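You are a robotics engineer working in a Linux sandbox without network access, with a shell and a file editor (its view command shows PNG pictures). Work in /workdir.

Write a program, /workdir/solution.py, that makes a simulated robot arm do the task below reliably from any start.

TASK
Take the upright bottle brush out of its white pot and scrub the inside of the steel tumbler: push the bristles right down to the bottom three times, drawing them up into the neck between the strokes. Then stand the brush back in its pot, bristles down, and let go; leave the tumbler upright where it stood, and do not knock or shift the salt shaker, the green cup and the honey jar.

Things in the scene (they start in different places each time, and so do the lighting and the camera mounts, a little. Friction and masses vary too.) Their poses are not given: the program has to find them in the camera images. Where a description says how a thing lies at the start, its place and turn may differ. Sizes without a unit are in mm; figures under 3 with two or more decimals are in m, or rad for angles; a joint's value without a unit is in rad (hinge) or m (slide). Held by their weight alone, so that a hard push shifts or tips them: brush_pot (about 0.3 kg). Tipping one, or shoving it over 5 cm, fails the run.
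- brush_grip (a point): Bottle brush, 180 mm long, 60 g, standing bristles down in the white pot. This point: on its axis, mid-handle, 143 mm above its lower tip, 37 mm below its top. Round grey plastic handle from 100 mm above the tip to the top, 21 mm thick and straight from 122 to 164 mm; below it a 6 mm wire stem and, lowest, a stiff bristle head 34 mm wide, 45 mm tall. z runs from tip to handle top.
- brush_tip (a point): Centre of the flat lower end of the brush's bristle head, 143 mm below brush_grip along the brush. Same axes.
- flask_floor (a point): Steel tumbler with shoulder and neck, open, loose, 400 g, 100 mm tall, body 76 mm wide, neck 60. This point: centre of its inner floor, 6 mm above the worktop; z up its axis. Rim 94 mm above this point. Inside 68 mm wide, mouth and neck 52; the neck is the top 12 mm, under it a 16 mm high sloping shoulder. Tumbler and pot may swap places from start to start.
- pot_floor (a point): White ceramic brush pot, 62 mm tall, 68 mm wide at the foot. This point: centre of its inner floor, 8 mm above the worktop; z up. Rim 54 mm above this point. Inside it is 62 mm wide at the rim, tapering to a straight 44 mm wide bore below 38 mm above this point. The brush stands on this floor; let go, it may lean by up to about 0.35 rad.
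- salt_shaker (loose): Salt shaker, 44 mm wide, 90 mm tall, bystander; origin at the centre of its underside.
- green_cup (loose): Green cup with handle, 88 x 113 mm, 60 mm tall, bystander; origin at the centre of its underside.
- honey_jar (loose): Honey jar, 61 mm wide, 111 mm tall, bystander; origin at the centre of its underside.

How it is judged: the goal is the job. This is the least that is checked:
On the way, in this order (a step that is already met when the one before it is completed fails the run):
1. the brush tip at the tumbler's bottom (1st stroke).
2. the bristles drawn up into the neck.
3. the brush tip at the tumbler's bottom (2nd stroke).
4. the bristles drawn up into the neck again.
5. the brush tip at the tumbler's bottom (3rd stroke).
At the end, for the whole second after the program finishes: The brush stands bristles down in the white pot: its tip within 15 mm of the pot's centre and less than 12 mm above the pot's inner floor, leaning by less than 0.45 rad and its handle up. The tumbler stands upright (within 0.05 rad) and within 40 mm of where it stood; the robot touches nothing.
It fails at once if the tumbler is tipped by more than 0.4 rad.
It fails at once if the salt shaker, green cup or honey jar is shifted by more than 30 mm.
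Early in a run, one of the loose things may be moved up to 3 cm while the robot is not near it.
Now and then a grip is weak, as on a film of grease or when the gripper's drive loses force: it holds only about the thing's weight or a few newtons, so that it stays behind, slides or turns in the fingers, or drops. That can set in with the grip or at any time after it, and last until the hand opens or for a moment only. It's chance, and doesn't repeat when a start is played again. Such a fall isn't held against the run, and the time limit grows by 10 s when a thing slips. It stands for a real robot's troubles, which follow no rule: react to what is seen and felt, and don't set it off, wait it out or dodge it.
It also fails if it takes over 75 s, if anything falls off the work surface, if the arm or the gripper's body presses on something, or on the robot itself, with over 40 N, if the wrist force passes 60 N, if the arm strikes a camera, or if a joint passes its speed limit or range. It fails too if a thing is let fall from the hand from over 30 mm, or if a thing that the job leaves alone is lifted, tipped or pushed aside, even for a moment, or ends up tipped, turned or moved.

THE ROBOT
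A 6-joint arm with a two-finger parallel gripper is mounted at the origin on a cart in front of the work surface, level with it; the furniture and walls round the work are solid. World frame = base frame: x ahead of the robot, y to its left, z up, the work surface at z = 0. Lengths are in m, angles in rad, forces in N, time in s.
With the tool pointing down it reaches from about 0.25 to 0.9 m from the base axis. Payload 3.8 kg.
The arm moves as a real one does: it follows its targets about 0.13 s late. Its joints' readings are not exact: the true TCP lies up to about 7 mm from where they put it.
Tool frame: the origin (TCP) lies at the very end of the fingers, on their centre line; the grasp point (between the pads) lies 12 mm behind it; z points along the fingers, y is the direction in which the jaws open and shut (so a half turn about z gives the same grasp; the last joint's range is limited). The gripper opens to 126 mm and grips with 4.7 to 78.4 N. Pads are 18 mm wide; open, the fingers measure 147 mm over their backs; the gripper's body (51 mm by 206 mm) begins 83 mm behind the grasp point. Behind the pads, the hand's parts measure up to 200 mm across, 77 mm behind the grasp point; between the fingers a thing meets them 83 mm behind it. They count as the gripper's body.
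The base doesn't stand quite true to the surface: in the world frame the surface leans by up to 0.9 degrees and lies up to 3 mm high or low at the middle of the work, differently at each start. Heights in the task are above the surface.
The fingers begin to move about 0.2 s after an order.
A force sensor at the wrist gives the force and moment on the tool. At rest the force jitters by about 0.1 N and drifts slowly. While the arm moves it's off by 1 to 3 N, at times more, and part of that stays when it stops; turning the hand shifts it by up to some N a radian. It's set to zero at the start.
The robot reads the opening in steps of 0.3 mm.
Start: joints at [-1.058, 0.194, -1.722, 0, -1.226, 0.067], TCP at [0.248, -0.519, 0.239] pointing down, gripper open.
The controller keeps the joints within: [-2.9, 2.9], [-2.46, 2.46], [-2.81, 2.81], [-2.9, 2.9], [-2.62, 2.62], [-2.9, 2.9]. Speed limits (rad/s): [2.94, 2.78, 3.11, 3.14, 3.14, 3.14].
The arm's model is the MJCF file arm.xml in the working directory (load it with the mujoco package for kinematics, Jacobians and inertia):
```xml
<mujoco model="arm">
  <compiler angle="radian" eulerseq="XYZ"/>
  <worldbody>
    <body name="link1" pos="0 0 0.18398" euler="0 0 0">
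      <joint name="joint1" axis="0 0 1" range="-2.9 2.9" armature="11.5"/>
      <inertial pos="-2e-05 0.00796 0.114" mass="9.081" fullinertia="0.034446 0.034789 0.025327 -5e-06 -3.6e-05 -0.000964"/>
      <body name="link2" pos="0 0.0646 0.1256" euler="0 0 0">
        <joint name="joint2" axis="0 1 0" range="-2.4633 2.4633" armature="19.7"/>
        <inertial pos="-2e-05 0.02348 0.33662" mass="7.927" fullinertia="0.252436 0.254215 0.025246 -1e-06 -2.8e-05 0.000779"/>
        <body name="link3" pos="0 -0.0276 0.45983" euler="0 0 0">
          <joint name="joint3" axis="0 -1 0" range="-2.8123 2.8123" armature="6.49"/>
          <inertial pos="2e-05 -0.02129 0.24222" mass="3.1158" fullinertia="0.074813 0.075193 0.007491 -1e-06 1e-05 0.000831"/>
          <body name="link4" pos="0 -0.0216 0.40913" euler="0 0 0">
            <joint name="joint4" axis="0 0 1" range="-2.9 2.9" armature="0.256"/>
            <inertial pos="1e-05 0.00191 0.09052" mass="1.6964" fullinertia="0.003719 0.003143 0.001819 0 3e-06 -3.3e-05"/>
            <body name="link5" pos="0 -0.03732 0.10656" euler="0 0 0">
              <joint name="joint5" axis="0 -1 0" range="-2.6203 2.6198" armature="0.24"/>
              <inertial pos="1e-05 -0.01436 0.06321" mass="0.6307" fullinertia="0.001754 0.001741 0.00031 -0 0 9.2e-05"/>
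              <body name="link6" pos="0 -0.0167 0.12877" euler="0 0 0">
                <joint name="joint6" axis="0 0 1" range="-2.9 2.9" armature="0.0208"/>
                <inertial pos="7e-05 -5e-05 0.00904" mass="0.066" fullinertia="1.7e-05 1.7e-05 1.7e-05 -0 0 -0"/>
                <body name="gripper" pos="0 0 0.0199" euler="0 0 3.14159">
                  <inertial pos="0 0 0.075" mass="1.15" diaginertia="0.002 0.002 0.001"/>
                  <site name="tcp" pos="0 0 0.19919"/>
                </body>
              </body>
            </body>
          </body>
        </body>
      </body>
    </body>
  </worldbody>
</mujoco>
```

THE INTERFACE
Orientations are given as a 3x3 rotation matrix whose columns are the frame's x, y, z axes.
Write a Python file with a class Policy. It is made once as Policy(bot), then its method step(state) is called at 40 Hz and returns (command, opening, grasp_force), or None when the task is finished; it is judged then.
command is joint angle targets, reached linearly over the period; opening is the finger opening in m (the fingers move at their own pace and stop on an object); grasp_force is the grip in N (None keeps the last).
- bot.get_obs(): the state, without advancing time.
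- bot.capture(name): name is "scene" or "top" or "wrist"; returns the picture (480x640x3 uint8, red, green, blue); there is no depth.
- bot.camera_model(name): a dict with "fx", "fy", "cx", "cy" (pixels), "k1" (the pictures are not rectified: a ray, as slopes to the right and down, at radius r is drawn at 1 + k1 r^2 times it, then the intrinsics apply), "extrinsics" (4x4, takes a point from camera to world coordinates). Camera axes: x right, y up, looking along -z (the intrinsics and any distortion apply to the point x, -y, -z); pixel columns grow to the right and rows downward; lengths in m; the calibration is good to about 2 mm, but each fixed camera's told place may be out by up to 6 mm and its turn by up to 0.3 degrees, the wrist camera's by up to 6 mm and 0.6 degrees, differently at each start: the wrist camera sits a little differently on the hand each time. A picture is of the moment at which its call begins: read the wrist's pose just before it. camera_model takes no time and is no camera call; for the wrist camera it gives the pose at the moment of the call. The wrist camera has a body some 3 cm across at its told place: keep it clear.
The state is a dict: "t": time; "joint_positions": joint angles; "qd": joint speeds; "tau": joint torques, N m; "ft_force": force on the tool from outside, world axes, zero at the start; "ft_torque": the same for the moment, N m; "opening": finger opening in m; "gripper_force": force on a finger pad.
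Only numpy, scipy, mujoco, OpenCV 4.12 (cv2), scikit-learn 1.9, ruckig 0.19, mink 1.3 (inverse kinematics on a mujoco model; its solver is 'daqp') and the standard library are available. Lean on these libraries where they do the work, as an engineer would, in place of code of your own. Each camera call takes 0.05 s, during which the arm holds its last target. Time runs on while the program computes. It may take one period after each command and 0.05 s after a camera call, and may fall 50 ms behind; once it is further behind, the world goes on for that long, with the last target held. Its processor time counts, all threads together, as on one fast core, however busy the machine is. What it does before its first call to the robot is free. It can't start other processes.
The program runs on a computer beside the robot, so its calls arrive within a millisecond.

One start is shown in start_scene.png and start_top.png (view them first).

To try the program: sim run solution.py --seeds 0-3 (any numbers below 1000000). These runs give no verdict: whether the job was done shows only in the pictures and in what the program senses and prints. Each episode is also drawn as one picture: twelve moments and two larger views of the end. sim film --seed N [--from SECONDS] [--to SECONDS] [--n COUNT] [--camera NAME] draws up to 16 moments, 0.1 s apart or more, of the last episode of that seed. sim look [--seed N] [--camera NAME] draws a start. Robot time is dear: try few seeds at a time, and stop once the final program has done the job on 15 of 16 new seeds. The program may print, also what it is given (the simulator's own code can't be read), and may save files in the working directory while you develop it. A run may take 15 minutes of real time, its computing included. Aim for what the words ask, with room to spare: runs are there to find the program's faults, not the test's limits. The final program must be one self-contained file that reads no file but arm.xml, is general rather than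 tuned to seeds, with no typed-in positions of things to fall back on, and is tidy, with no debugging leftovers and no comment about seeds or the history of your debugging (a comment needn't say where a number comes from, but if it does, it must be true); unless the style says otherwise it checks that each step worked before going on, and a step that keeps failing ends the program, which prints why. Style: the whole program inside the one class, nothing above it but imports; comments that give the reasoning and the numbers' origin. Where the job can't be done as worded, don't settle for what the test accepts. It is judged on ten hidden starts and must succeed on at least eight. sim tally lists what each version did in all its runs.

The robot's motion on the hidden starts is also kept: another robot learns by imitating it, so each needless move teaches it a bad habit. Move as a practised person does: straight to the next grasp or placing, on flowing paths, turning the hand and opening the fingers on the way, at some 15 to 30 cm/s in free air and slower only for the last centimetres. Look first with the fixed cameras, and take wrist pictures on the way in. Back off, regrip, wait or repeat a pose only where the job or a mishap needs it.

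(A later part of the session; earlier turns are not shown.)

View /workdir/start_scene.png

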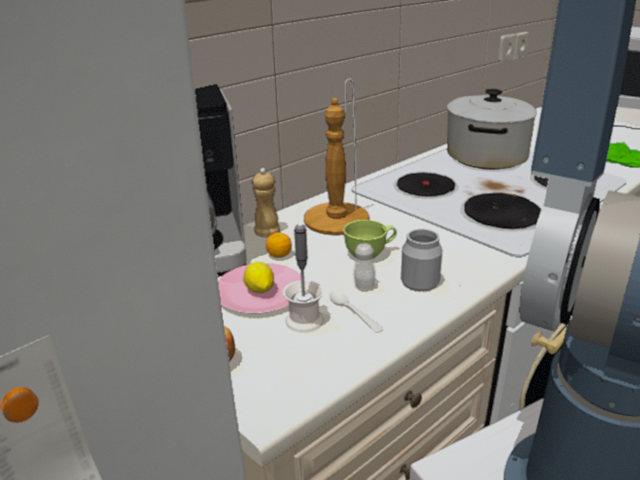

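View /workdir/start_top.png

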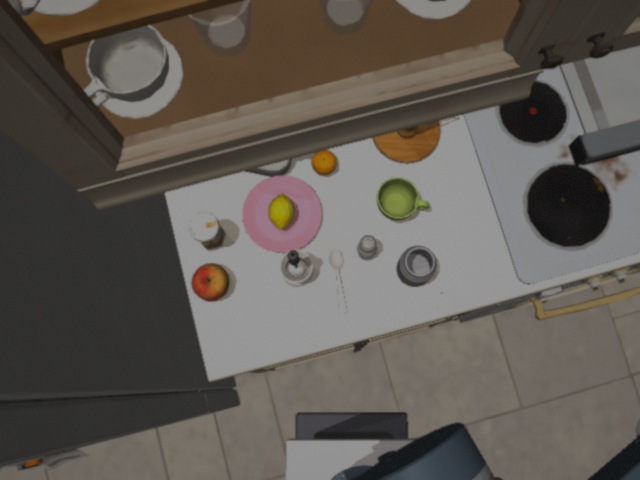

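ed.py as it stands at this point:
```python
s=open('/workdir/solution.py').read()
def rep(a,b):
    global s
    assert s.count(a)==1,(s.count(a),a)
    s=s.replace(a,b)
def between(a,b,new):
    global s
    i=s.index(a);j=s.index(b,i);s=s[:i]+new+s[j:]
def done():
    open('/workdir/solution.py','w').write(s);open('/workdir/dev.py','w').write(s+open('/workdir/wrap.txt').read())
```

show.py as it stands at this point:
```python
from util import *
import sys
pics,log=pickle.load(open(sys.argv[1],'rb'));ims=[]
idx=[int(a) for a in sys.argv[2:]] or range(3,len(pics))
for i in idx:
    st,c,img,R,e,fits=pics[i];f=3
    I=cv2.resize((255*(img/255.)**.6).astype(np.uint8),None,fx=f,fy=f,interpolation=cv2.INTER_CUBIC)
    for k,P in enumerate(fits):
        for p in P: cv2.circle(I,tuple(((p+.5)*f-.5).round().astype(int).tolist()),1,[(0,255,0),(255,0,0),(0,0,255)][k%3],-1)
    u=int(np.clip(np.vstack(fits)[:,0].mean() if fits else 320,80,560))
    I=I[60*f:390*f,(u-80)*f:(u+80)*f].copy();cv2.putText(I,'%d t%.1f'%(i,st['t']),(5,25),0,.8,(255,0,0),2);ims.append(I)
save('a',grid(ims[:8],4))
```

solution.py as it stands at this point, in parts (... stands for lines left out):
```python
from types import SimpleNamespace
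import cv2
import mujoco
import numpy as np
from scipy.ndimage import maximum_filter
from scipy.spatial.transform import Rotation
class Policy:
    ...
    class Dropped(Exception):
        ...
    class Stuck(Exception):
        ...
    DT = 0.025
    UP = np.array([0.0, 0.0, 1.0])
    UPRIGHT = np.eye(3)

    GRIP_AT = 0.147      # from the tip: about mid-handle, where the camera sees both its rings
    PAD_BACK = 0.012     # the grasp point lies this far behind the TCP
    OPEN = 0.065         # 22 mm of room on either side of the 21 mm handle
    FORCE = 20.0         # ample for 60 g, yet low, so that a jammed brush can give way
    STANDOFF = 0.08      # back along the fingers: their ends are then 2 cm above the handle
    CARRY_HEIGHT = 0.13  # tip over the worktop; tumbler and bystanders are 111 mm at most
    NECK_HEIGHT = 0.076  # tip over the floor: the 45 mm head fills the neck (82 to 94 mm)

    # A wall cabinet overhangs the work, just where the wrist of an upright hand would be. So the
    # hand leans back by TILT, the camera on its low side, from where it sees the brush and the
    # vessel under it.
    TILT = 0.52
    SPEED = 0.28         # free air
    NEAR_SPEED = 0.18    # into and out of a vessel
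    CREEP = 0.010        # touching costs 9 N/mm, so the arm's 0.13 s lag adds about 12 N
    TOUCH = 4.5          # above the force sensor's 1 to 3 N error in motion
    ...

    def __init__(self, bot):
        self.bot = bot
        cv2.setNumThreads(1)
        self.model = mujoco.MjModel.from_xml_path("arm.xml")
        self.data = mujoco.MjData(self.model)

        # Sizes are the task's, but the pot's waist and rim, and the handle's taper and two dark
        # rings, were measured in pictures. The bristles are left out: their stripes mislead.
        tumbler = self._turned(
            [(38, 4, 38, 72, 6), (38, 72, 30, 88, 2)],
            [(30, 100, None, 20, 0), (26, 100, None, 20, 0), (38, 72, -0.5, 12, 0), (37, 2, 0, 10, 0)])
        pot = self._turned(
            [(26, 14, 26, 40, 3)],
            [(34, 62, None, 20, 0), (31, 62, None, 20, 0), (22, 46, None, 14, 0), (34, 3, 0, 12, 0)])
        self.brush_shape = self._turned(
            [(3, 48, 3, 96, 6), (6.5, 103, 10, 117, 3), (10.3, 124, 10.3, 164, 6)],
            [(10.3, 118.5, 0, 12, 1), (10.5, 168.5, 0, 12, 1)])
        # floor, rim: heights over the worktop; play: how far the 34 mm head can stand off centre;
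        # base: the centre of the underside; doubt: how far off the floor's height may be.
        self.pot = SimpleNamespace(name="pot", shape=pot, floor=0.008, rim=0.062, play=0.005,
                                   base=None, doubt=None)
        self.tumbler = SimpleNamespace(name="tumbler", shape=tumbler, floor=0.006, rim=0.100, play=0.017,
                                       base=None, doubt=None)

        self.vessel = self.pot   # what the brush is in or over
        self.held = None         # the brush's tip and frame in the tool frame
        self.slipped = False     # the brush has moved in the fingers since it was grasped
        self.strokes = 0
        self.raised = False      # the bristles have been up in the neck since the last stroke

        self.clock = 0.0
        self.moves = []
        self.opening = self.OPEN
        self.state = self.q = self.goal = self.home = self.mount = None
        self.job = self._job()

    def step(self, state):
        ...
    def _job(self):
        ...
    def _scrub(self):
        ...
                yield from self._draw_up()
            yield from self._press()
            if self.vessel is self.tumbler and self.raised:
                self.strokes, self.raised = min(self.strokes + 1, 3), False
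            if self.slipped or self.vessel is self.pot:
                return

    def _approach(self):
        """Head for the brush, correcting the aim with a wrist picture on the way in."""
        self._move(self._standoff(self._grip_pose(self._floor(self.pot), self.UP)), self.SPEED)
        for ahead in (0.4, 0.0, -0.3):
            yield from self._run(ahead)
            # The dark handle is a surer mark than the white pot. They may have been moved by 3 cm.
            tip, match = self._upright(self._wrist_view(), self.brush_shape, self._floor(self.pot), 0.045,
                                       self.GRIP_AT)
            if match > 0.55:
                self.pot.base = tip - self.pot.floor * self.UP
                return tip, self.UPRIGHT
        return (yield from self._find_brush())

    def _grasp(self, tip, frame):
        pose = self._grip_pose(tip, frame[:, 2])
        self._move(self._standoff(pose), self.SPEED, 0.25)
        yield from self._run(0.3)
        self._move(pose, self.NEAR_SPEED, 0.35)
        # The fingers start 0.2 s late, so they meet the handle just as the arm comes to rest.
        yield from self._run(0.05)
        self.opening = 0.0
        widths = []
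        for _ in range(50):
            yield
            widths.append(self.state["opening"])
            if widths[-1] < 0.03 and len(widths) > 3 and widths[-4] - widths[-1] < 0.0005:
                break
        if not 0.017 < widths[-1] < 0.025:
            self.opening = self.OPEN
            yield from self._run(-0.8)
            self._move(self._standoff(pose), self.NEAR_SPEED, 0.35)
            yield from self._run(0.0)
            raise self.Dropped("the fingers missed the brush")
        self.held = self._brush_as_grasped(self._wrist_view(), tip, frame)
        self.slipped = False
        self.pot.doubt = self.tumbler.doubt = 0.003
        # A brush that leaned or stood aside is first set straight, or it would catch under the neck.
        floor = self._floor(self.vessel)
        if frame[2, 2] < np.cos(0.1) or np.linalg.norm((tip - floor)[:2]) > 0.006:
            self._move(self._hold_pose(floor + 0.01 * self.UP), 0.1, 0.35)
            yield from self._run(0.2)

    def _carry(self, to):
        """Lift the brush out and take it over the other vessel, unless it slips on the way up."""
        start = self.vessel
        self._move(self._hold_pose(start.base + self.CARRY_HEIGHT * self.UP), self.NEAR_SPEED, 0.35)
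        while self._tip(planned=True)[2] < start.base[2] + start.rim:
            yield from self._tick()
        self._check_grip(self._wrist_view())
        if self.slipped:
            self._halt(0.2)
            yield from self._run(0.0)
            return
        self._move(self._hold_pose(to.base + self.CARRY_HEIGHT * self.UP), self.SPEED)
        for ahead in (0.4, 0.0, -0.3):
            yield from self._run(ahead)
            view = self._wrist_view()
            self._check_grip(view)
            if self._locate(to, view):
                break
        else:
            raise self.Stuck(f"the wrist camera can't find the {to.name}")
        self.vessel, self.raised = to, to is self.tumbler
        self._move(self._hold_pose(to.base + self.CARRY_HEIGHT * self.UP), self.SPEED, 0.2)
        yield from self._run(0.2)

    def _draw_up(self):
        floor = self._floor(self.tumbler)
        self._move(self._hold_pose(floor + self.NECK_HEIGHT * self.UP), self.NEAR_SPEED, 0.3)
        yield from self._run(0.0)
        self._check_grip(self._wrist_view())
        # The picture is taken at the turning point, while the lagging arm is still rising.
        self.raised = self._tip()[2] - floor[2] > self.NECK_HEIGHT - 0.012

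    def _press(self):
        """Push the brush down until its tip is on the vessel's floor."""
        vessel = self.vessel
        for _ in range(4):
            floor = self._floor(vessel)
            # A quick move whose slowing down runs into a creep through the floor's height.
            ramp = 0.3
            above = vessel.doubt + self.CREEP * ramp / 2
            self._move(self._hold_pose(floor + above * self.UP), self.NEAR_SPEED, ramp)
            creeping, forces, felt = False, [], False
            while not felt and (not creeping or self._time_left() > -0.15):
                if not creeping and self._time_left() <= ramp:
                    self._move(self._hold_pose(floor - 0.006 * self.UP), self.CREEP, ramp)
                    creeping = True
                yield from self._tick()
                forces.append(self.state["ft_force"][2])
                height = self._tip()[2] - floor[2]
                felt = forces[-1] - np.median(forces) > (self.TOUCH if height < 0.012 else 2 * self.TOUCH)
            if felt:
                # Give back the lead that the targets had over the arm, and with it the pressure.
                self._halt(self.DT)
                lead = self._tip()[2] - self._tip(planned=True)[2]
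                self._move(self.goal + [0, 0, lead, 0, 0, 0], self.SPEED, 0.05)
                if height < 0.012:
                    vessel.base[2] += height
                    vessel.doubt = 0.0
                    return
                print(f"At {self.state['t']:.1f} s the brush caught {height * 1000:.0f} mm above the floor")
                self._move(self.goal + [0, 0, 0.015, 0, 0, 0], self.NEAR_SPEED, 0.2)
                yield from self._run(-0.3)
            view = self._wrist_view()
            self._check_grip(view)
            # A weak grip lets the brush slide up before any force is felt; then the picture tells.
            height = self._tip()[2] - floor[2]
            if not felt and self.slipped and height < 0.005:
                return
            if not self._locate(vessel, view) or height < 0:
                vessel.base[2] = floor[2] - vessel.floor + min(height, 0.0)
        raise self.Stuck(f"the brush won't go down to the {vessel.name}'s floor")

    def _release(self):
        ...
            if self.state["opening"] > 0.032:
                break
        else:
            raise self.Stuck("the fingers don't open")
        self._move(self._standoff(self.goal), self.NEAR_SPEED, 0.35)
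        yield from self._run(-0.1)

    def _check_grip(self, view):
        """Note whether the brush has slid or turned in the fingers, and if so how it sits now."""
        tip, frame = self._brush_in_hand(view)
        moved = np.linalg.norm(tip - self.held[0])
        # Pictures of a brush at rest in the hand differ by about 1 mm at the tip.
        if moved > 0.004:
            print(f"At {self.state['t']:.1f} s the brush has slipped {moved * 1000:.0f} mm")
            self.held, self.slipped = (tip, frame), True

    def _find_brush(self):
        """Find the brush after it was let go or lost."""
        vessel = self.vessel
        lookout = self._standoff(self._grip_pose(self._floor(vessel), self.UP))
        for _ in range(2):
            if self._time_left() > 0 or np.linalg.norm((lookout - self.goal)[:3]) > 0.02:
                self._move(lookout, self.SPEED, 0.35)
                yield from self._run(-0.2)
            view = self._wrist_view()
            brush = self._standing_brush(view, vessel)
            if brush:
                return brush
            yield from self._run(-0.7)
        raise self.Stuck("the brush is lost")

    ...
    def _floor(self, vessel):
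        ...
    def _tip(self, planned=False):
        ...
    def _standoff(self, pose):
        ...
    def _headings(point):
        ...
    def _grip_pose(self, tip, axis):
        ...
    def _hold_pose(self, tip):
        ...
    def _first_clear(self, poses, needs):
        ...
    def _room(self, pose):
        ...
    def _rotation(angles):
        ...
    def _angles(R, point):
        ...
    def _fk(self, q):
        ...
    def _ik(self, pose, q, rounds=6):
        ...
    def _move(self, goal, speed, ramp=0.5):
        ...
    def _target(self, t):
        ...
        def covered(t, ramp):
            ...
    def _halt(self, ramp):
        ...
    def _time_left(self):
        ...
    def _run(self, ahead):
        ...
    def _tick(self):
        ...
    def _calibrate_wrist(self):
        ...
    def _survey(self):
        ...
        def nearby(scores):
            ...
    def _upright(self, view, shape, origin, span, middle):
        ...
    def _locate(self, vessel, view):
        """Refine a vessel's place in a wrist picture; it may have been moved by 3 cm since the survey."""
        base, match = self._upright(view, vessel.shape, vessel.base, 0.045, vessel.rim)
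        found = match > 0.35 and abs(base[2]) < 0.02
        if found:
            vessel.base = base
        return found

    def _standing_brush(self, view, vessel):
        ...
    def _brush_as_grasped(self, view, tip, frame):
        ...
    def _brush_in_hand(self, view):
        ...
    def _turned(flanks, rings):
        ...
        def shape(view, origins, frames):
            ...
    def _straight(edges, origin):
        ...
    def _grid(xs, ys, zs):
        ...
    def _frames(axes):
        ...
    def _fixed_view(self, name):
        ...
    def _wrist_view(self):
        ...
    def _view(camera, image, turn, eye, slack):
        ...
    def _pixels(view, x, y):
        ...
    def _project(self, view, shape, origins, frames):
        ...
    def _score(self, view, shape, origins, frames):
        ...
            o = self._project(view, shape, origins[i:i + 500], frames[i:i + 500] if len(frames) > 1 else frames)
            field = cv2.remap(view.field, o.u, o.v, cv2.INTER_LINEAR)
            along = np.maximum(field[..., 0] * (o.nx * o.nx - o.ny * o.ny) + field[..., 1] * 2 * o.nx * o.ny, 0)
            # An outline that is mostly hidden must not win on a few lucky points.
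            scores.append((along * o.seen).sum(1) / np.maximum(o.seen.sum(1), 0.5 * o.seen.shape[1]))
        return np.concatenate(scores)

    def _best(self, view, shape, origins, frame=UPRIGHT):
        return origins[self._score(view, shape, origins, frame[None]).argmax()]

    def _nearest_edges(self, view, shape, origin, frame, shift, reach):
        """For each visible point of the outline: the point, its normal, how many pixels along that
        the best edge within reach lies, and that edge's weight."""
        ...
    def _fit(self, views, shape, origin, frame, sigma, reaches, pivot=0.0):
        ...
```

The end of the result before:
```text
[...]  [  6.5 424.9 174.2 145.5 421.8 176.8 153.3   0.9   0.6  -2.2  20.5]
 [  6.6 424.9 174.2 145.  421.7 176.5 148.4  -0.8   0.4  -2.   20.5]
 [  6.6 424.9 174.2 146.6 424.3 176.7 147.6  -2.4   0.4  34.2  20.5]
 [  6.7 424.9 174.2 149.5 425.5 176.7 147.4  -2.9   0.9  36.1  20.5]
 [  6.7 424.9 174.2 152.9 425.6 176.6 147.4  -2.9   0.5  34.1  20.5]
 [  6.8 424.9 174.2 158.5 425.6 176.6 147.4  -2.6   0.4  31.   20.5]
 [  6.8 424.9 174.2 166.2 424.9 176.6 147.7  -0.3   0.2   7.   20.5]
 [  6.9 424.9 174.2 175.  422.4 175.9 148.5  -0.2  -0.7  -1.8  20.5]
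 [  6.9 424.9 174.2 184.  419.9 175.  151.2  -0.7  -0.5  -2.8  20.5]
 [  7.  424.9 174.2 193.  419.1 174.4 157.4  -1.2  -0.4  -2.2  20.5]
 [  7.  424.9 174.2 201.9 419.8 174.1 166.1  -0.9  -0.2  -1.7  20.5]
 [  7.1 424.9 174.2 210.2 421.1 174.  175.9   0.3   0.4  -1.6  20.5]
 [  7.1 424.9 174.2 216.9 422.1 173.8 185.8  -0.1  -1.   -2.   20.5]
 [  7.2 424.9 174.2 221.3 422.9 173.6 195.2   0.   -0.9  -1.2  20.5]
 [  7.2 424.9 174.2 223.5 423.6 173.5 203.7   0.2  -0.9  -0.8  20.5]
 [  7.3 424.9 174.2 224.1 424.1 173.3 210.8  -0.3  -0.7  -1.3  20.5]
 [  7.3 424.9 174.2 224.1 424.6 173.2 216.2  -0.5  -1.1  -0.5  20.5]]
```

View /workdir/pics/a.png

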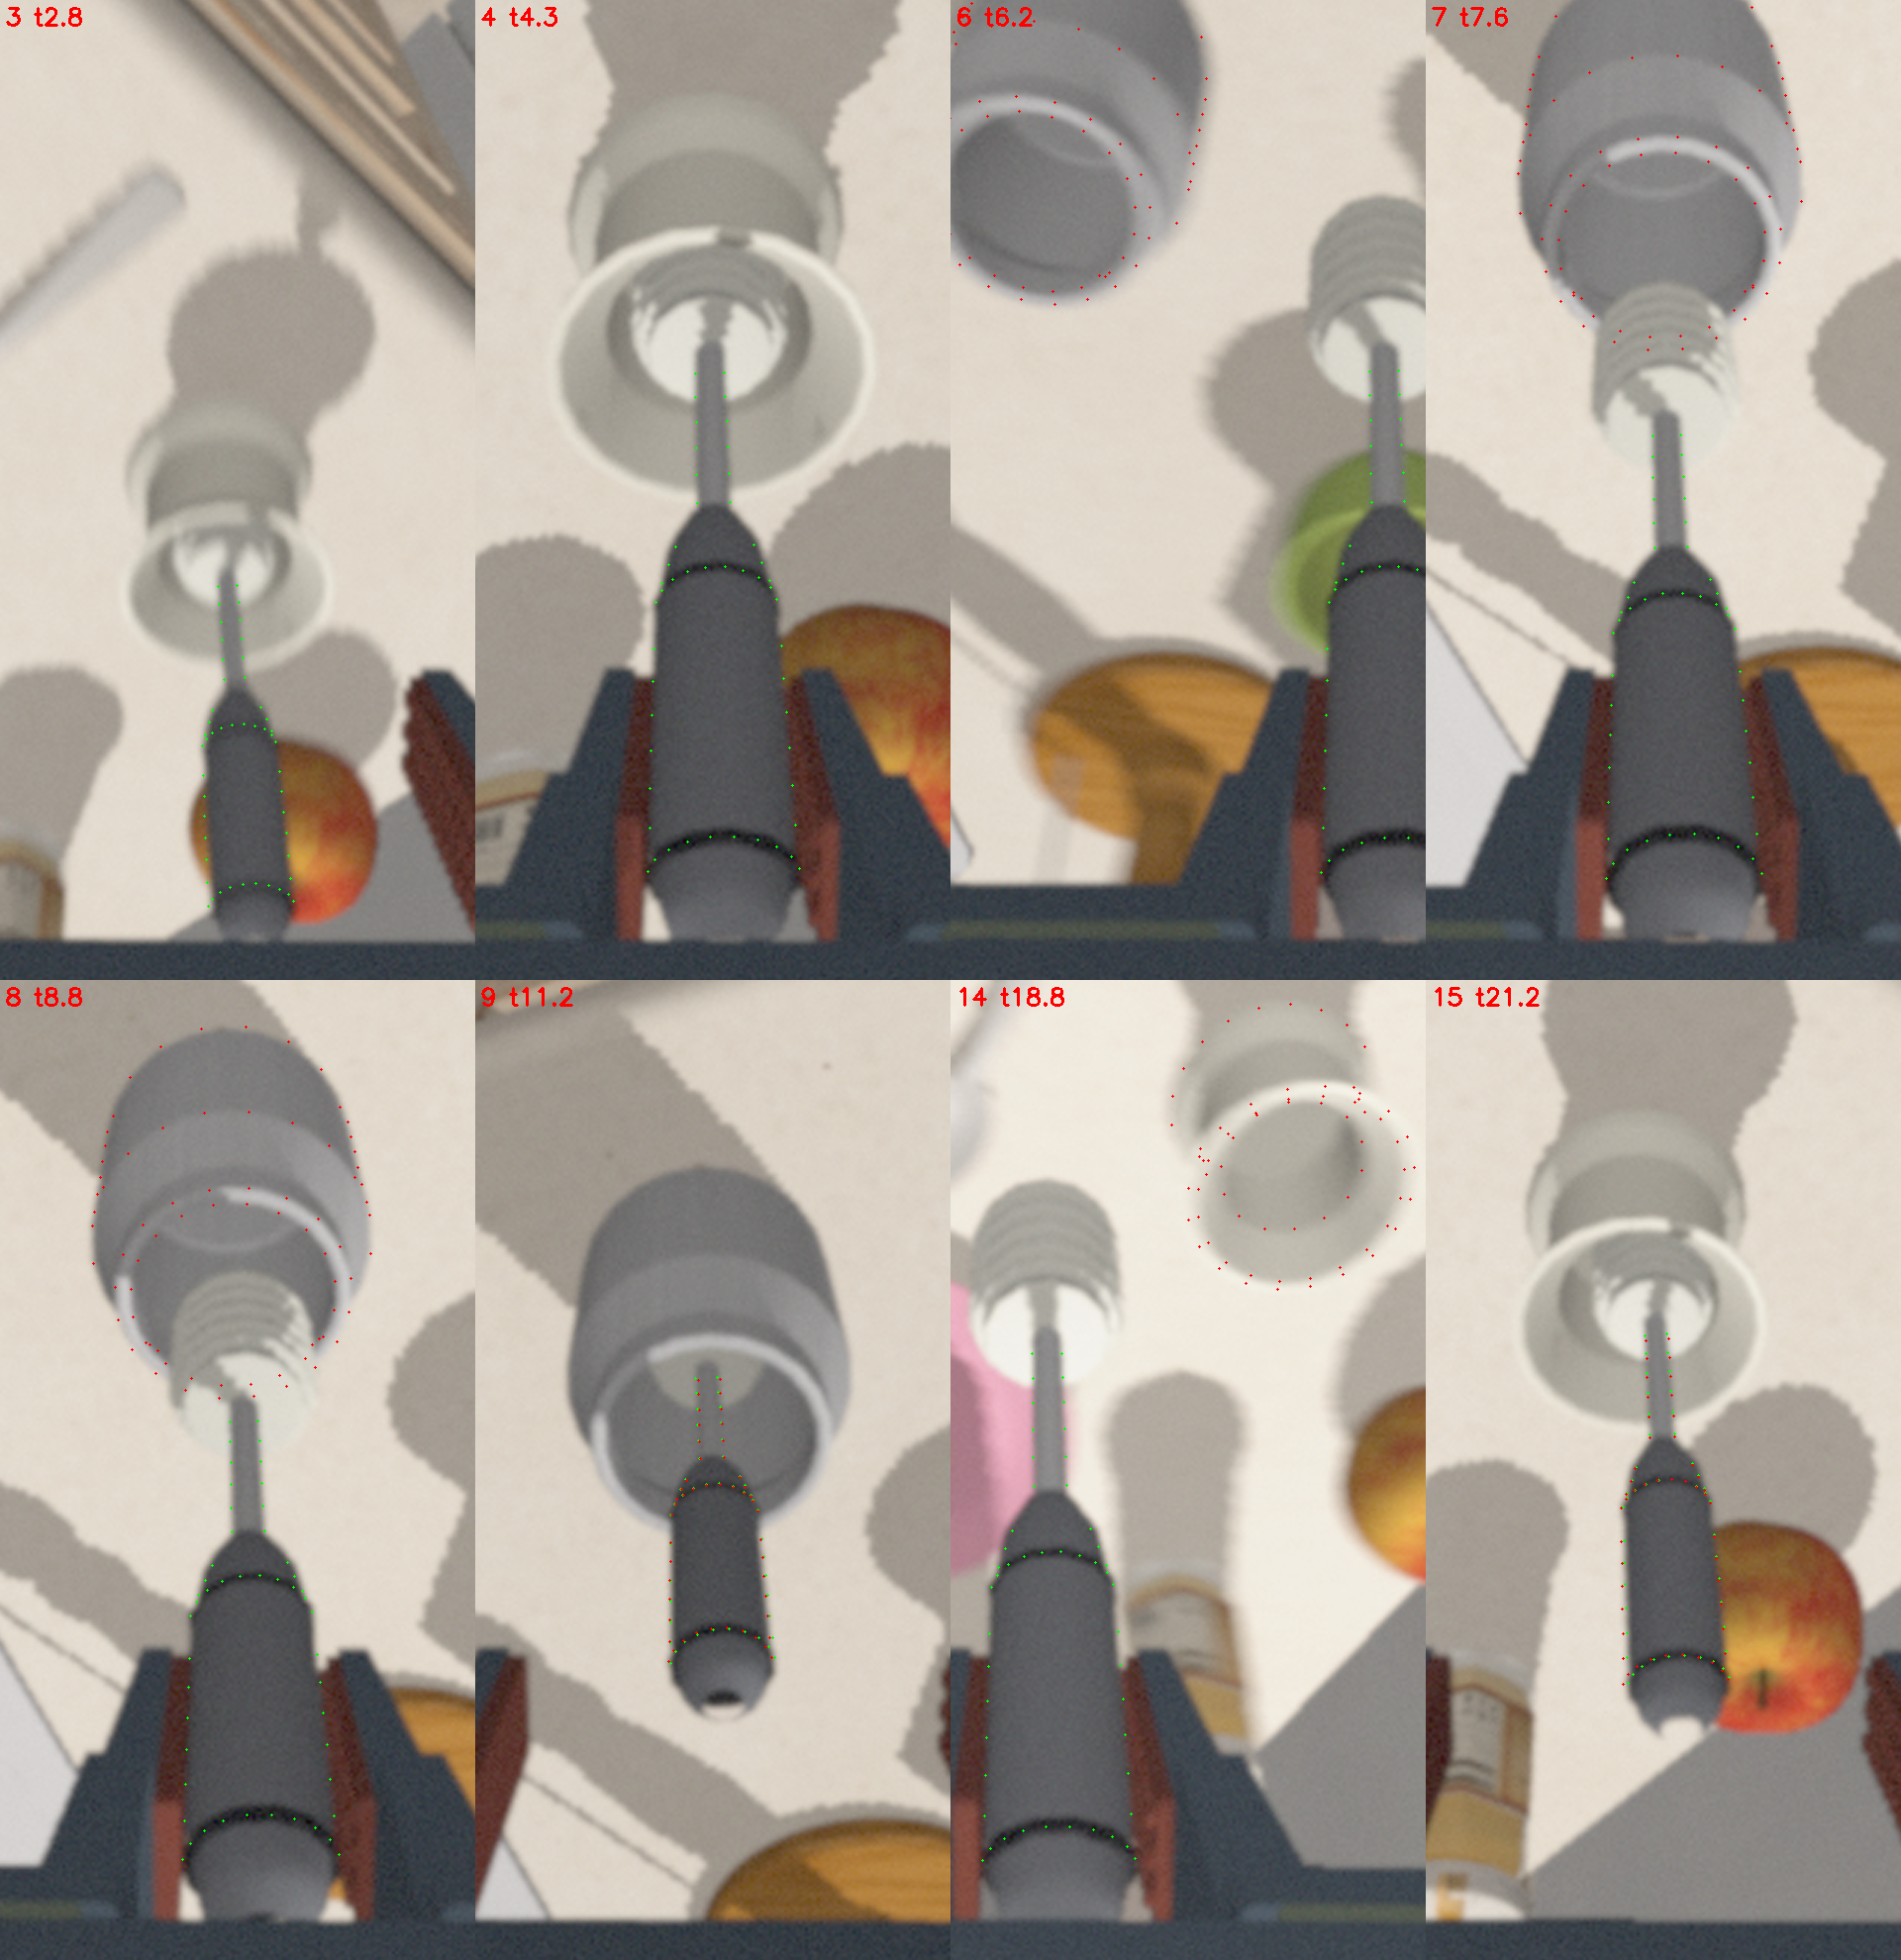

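```bash
cd /workdir; python - <<'E'
from ed import *
between("    def _approach(self):","        # The fingers start 0.2 s late",'''    def _approach(self):
        """Head for the brush, correcting the aim with a wrist picture on the way in."""
        self._move(self._standoff(self._grip_pose(self._floor(self.pot), self.UP)), self.SPEED)
        # Pictures smear at full speed, so the first is taken as the hand slows.
        for ahead in (0.15, -0.2):
            yield from self._run(ahead)
            # The dark handle is a surer mark than the white pot. They may have been moved by 3 cm.
            tip, match = self._upright(self._wrist_view(), self.brush_shape, self._floor(self.pot), 0.045,
                                       self.GRIP_AT)
            if match > 0.55:
                self.pot.base = tip - self.pot.floor * self.UP
                return tip, self.UPRIGHT
        return (yield from self._find_brush())

    def _grasp(self, tip, frame):
        pose = self._grip_pose(tip, frame[:, 2])
        # A small correction merges into the way down; a large one must be nearly done before it.
        large = np.linalg.norm(self._standoff(pose) - self.goal) > 0.03
        self._move(self._standoff(pose), self.SPEED, 0.35 if large else 0.2)
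        if large:
            yield from self._run(0.3)
        self._move(pose, self.NEAR_SPEED, 0.35)
''')
between("        for ahead in (0.4, 0.0, -0.3):\n            yield from self._run(ahead)\n            view = self._wrist_view()\n            self._check_grip","    def _draw_up",'''        yield from self._run(0.35)
        self.vessel, self.raised = to, to is self.tumbler
        # Curve down to just over the mouth. The hand is slow there, so the picture is sharp.
        self._move(self._hold_pose(to.base + (to.rim + 0.022) * self.UP), self.NEAR_SPEED, 0.3)
        for ahead in (0.2, 0.0, -0.3, -0.6):
            yield from self._run(ahead)
            view, aim = self._wrist_view(), self.goal
            self._check_grip(view)
            if self._locate(to, view):
                self._move(self._hold_pose(to.base + (to.rim + 0.022) * self.UP), self.SPEED, 0.18)
                # After a large correction the aim is checked again before going in.
                if np.linalg.norm((self.goal - aim)[:2]) < 0.016:
                    yield from self._run(0.28)
                    return
        raise self.Stuck(f"can't line the brush up with the {to.name}")

''')
between("    def _check_grip(","    def _find_brush",'''    def _check_grip(self, view):
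        """Update how the brush sits in the fingers, and note whether it has slid or turned."""
        self.held = self._brush_in_hand(view)
        # Pictures of a brush at rest in the hand differ by 1 or 2 mm at the tip.
        moved = np.linalg.norm(self.held[0] - self.grasped)
        if moved > 0.005 and not self.slipped:
            print(f"At {self.state['t']:.1f} s the brush has slipped {moved * 1000:.0f} mm")
            self.slipped = True

''')
rep("        self.slipped = False\n        self.pot.doubt = self.tumbler.doubt = 0.003","        self.grasped, self.slipped = self.held[0], False\n        self.pot.doubt = self.tumbler.doubt = 0.004")
rep("        self.slipped = False     #","        self.grasped = None      # where its tip was in that frame when the fingers closed\n        self.slipped = False     #")
rep("vessel.doubt = 0.0\n","vessel.doubt = 0.0005\n")
rep("CARRY_HEIGHT = 0.13 ","CARRY_HEIGHT = 0.14 ")
rep("found = match > 0.35","found = match > 0.4")
rep("[(38, 4, 38, 72, 6), (38, 72, 30, 88, 2)]","[(37.7, 4, 37.7, 72, 6), (37.7, 72, 30, 88, 2)]")
rep("[(30, 100, None, 20, 0), (26, 100, None, 20, 0), (38, 72, -0.5, 12, 0), (37, 2, 0, 10, 0)]","[(29.8, 100, None, 20, 0), (25.9, 100, None, 20, 0), (37.7, 72, -0.5, 12, 0), (36.7, 2, 0, 10, 0)]")
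between("        # Sizes are the task's, but","        tumbler = self._turned",'''        # Sizes are the task's, a dark thing's a shade less, as it looks in the pictures. The pot's
        # waist and rim and the handle's taper and two dark rings were measured in pictures. The
        # bristles are left out: their stripes mislead.
''')
rep("    def _best(self, view, shape, origins, frame=UPRIGHT)","    def _best(self, view, shape, origins, frame=UPRIGHT)")
done()
E
mv data/r*.pkl old; sim run dev.py --seeds 9-16 | grep -v drawn
```

```text
seed 9: ran (17.22 s, 0.05 s of it while the program computed)
  peaks (forces smoothed over 0.04 s; joint_speed as a share of its limit): {'wrist_N': 20.1, 'joint_speed': 0.55}
  printed:
    /workdir/data/r8652266198.pkl
     5.8 loc tumbler [423.1 167.7   1.9] [-1.9 -2.3  1.9] m0.83
     13.4 loc pot [ 511.9 -108.     3.2] [ 0.6 -1.  -2.8] m0.67
     15.9 stand (array([-0.2,  0.3,  2.1]), array([0., 0.])) m0.81
    Done at 15.9 s: three strokes, and the brush stands in its pot
    4.1:[ 2.4  0.  -1.1]0.61 5.8:[-1.1  0.1  0.5]0.74 <tumbler 2.0> 8.0:[ 0.2  0.1 -0. ]0.67 <tumbler -0.1> 9.9:[0.1 0.1 0.1]0.70 <tumbler -0.1> 11.7:[ 0.2 -0.1 -0. ]0.74 13.4:[-0.7  0.   0.4]0.68 <pot 1.6>
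     min pad force 19.988242518156767
seed 10: ran (17.88 s, 0.06 s of it while the program computed)
  peaks (forces smoothed over 0.04 s; joint_speed as a share of its limit): {'wrist_N': 15.94, 'joint_speed': 0.41}
  printed:
    /workdir/data/r8651346029.pkl
     6.1 loc tumbler [ 490.8 -169.4    3.3] [ 5.8 -4.4  3.3] m0.61
     13.7 loc pot [433.4  81.6   8.9] [-2.6 -1.1  4.1] m0.41
     16.5 stand (array([0.8, 0.2, 0.1]), array([0., 0.])) m0.83
    Done at 16.5 s: three strokes, and the brush stands in its pot
    4.6:[ 1.1  0.4 -0.5]0.78 6.1:[-0.2  0.1  0.3]0.82 <tumbler 2.0> 8.4:[-0.1 -0.   0.1]0.77 <tumbler -0.1> 10.3:[ 0.2  0.  -0.1]0.78 <tumbler -0.0> 12.1:[-0.  -0.   0.1]0.84 13.7:[-0.1 -0.1  0.1]0.78 <pot -2.6>
     min pad force 19.967405717619187
seed 11: ran (17.84 s, 0.12 s of it while the program computed)
  peaks (forces smoothed over 0.04 s; joint_speed as a share of its limit): {'wrist_N': 19.56, 'joint_speed': 0.35}
  printed:
    /workdir/data/r8651219633.pkl
     6.7 loc tumbler [ 462.6 -158.6   -1. ] [12.6 -3.6 -1. ] m0.71
     14.4 loc pot [412.5 164.1  -4.6] [-1.7 -1.5 -3.4] m0.58
     16.5 stand (array([-3. ,  1.3,  3.1]), array([0., 0.])) m0.71
    Done at 16.5 s: three strokes, and the brush stands in its pot
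    4.9:[ 0.9  0.1 -0.4]0.86 6.7:[ 0.2 -0.  -0. ]0.82 <tumbler 3.1> 8.8:[ 0.1  0.  -0. ]0.82 <tumbler -0.0> 10.7:[-0.1  0.   0.1]0.84 <tumbler -0.1> 12.5:[0.1 0.  0. ]0.84 14.4:[0.2 0.  0. ]0.84 <pot 4.1>
     min pad force 19.975569541566074
seed 12: ran (17.1 s)
  peaks (forces smoothed over 0.04 s; joint_speed as a share of its limit): {'wrist_N': 20.95, 'joint_speed': 0.48}
  printed:
    /workdir/data/r8651450949.pkl
     5.7 loc tumbler [410.7 169.4  -0.2] [ 5.7 -0.6 -0.2] m0.80
     12.9 loc pot [496.9 -23.5   6.2] [-0.3 -0.4  3. ] m0.76
     15.8 stand (array([ 2.2,  1.4, -2.8]), array([0., 0.])) m0.83
    Done at 15.8 s: three strokes, and the brush stands in its pot
    4.3:[ 0.9 -0.  -0.4]0.78 5.7:[0.  0.2 0. ]0.82 <tumbler 2.1> 7.9:[ 0.1 -0.3  0. ]0.80 <tumbler -0.0> 9.7:[-0.1 -0.   0.1]0.84 <tumbler -0.1> 11.6:[ 0.3  0.  -0.1]0.88 12.9:[ 0.2 -0.1 -0. ]0.88 <pot -1.9>
     min pad force 19.98234048485756
seed 13: ran (17.86 s, 0.06 s of it while the program computed)
  peaks (forces smoothed over 0.04 s; joint_speed as a share of its limit): {'wrist_N': 21.11, 'joint_speed': 0.48}
  printed:
    /workdir/data/r8708636827.pkl
     6.2 loc tumbler [383.3 244.7   3.9] [-1.7 -0.3  3.9] m0.66
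     13.9 loc pot [541.2 -62.8   3.7] [ 1.5  0.2 -1.4] m0.48
     16.5 stand (array([0.2, 0.4, 1.3]), array([0., 0.])) m0.83
    Done at 16.5 s: three strokes, and the brush stands in its pot
    4.3:[ 1.4 -0.1 -0.6]0.70 6.2:[-0.4  0.2  0.3]0.73 <tumbler 2.3> 8.4:[-0.1  0.1  0.1]0.79 <tumbler 0.0> 10.2:[ 0.2  0.  -0.1]0.75 <tumbler -0.0> 12.1:[-0.1 -0.   0.2]0.75 13.9:[ 0.5 -0.1 -0.1]0.80 <pot 0.4>
     min pad force 19.998469948768616
seed 14: ran (21.43 s, 0.06 s of it while the program computed)
  peaks (forces smoothed over 0.04 s; joint_speed as a share of its limit): {'wrist_N': 18.95, 'joint_speed': 0.49}
  printed:
    /workdir/data/r8709620568.pkl
     6.1 loc tumbler [452.5 202.1   1.6] [ 2.5 -7.9  1.6] m0.51
    At 8.5 s the brush has slipped 9 mm
     9.7 stand (array([-0.4,  3.3,  0.6]), array([0., 0.])) m0.63
     17.4 loc pot [ 568.5 -102.4    6.7] [ 1.5 -0.2 -0.2] m0.52
     20.1 stand (array([-0.7,  0.7,  2.9]), array([0., 0.])) m0.78
    Done at 20.1 s: three strokes, and the brush stands in its pot
    4.3:[ 1.2  0.5 -0.4]0.83 6.1:[ 0.1  0.  -0. ]0.78 8.5:[-6.5 -0.4 -6.9]0.58 <tumbler 0.0> 11.8:[ 4.2 -0.  -1.8]0.73 <tumbler 1.0> 13.8:[-1.1  0.1  0.4]0.77 <tumbler 0.2> 15.6:[-0.6  0.   0.3]0.77 17.4:[-0.6 -0.1  0.4]0.79 <pot -0.9>
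     min pad force 8.82571071619168
seed 15: ran (17.55 s, 0.07 s of it while the program computed)
  peaks (forces smoothed over 0.04 s; joint_speed as a share of its limit): {'wrist_N': 16.16, 'joint_speed': 0.39}
  printed:
    /workdir/data/r8711753460.pkl
     6.1 loc tumbler [ 477.3 -112.6   -2.2] [ 7.3 -7.6 -2.2] m0.73
     13.6 loc pot [436.7 108.3  -0.6] [-4.1 -5.2  5.4] m0.56
     16.2 stand (array([2.6, 1.2, 1.4]), array([0., 0.])) m0.80
    Done at 16.2 s: three strokes, and the brush stands in its pot
    4.7:[ 1.7 -0.2 -0.3]0.70 6.1:[-2.8  0.2  1.1]0.70 <tumbler 0.5> 8.4:[ 0.9  0.1 -0.5]0.60 <tumbler 0.1> 10.3:[ 1.  -0.  -0.1]0.60 <tumbler -0.4> 12.2:[-0.2 -0.1 -0.1]0.65 13.6:[ 1.9  0.  -0.6]0.71 <pot 0.4>
     min pad force 19.99510398053232
seed 16: ran (17.34 s, 0.07 s of it while the program computed)
  peaks (forces smoothed over 0.04 s; joint_speed as a share of its limit): {'wrist_N': 18.57, 'joint_speed': 0.55}
  printed:
    /workdir/data/r8729793646.pkl
     5.8 loc tumbler [428.6 170.7   4.5] [8.6 5.7 4.5] m0.81
     13.4 loc pot [ 524.2 -103.6    7.2] [ 2.   0.4 -2.3] m0.56
     16.0 stand (array([2. , 0.8, 0.5]), array([0., 0.])) m0.79
    Done at 16.0 s: three strokes, and the brush stands in its pot
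    4.1:[ 3.8 -0.1 -2.1]0.61 5.8:[-2.7  0.2  1.6]0.79 <tumbler 1.4> 8.1:[ 0.5 -0.1 -0.2]0.76 <tumbler -0.1> 9.9:[0.1 0.1 0. ]0.75 <tumbler -0.1> 11.7:[ 0.1 -0.   0.1]0.73 13.4:[ 0.8 -0.  -0.3]0.67 <pot 0.4>
     min pad force 19.996086359024048
8 run
```

```bash
cd /workdir; python show.py data/r8729793646.pkl 4 5 6 10; cp pics/a.png /tmp/1.png; python show.py data/r8709620568.pkl 6 7 9 10; cp pics/a.png /tmp/2.png; python -c "
import cv2,numpy as np;cv2.imwrite('pics/a.png',np.vstack([cv2.imread('/tmp/%d.png'%i) for i in(1,2)]))"; ls -t pics | head -3
```

View /workdir/pics/a.png

```text
a.png
film_40_16.png
film_40_15.png
```

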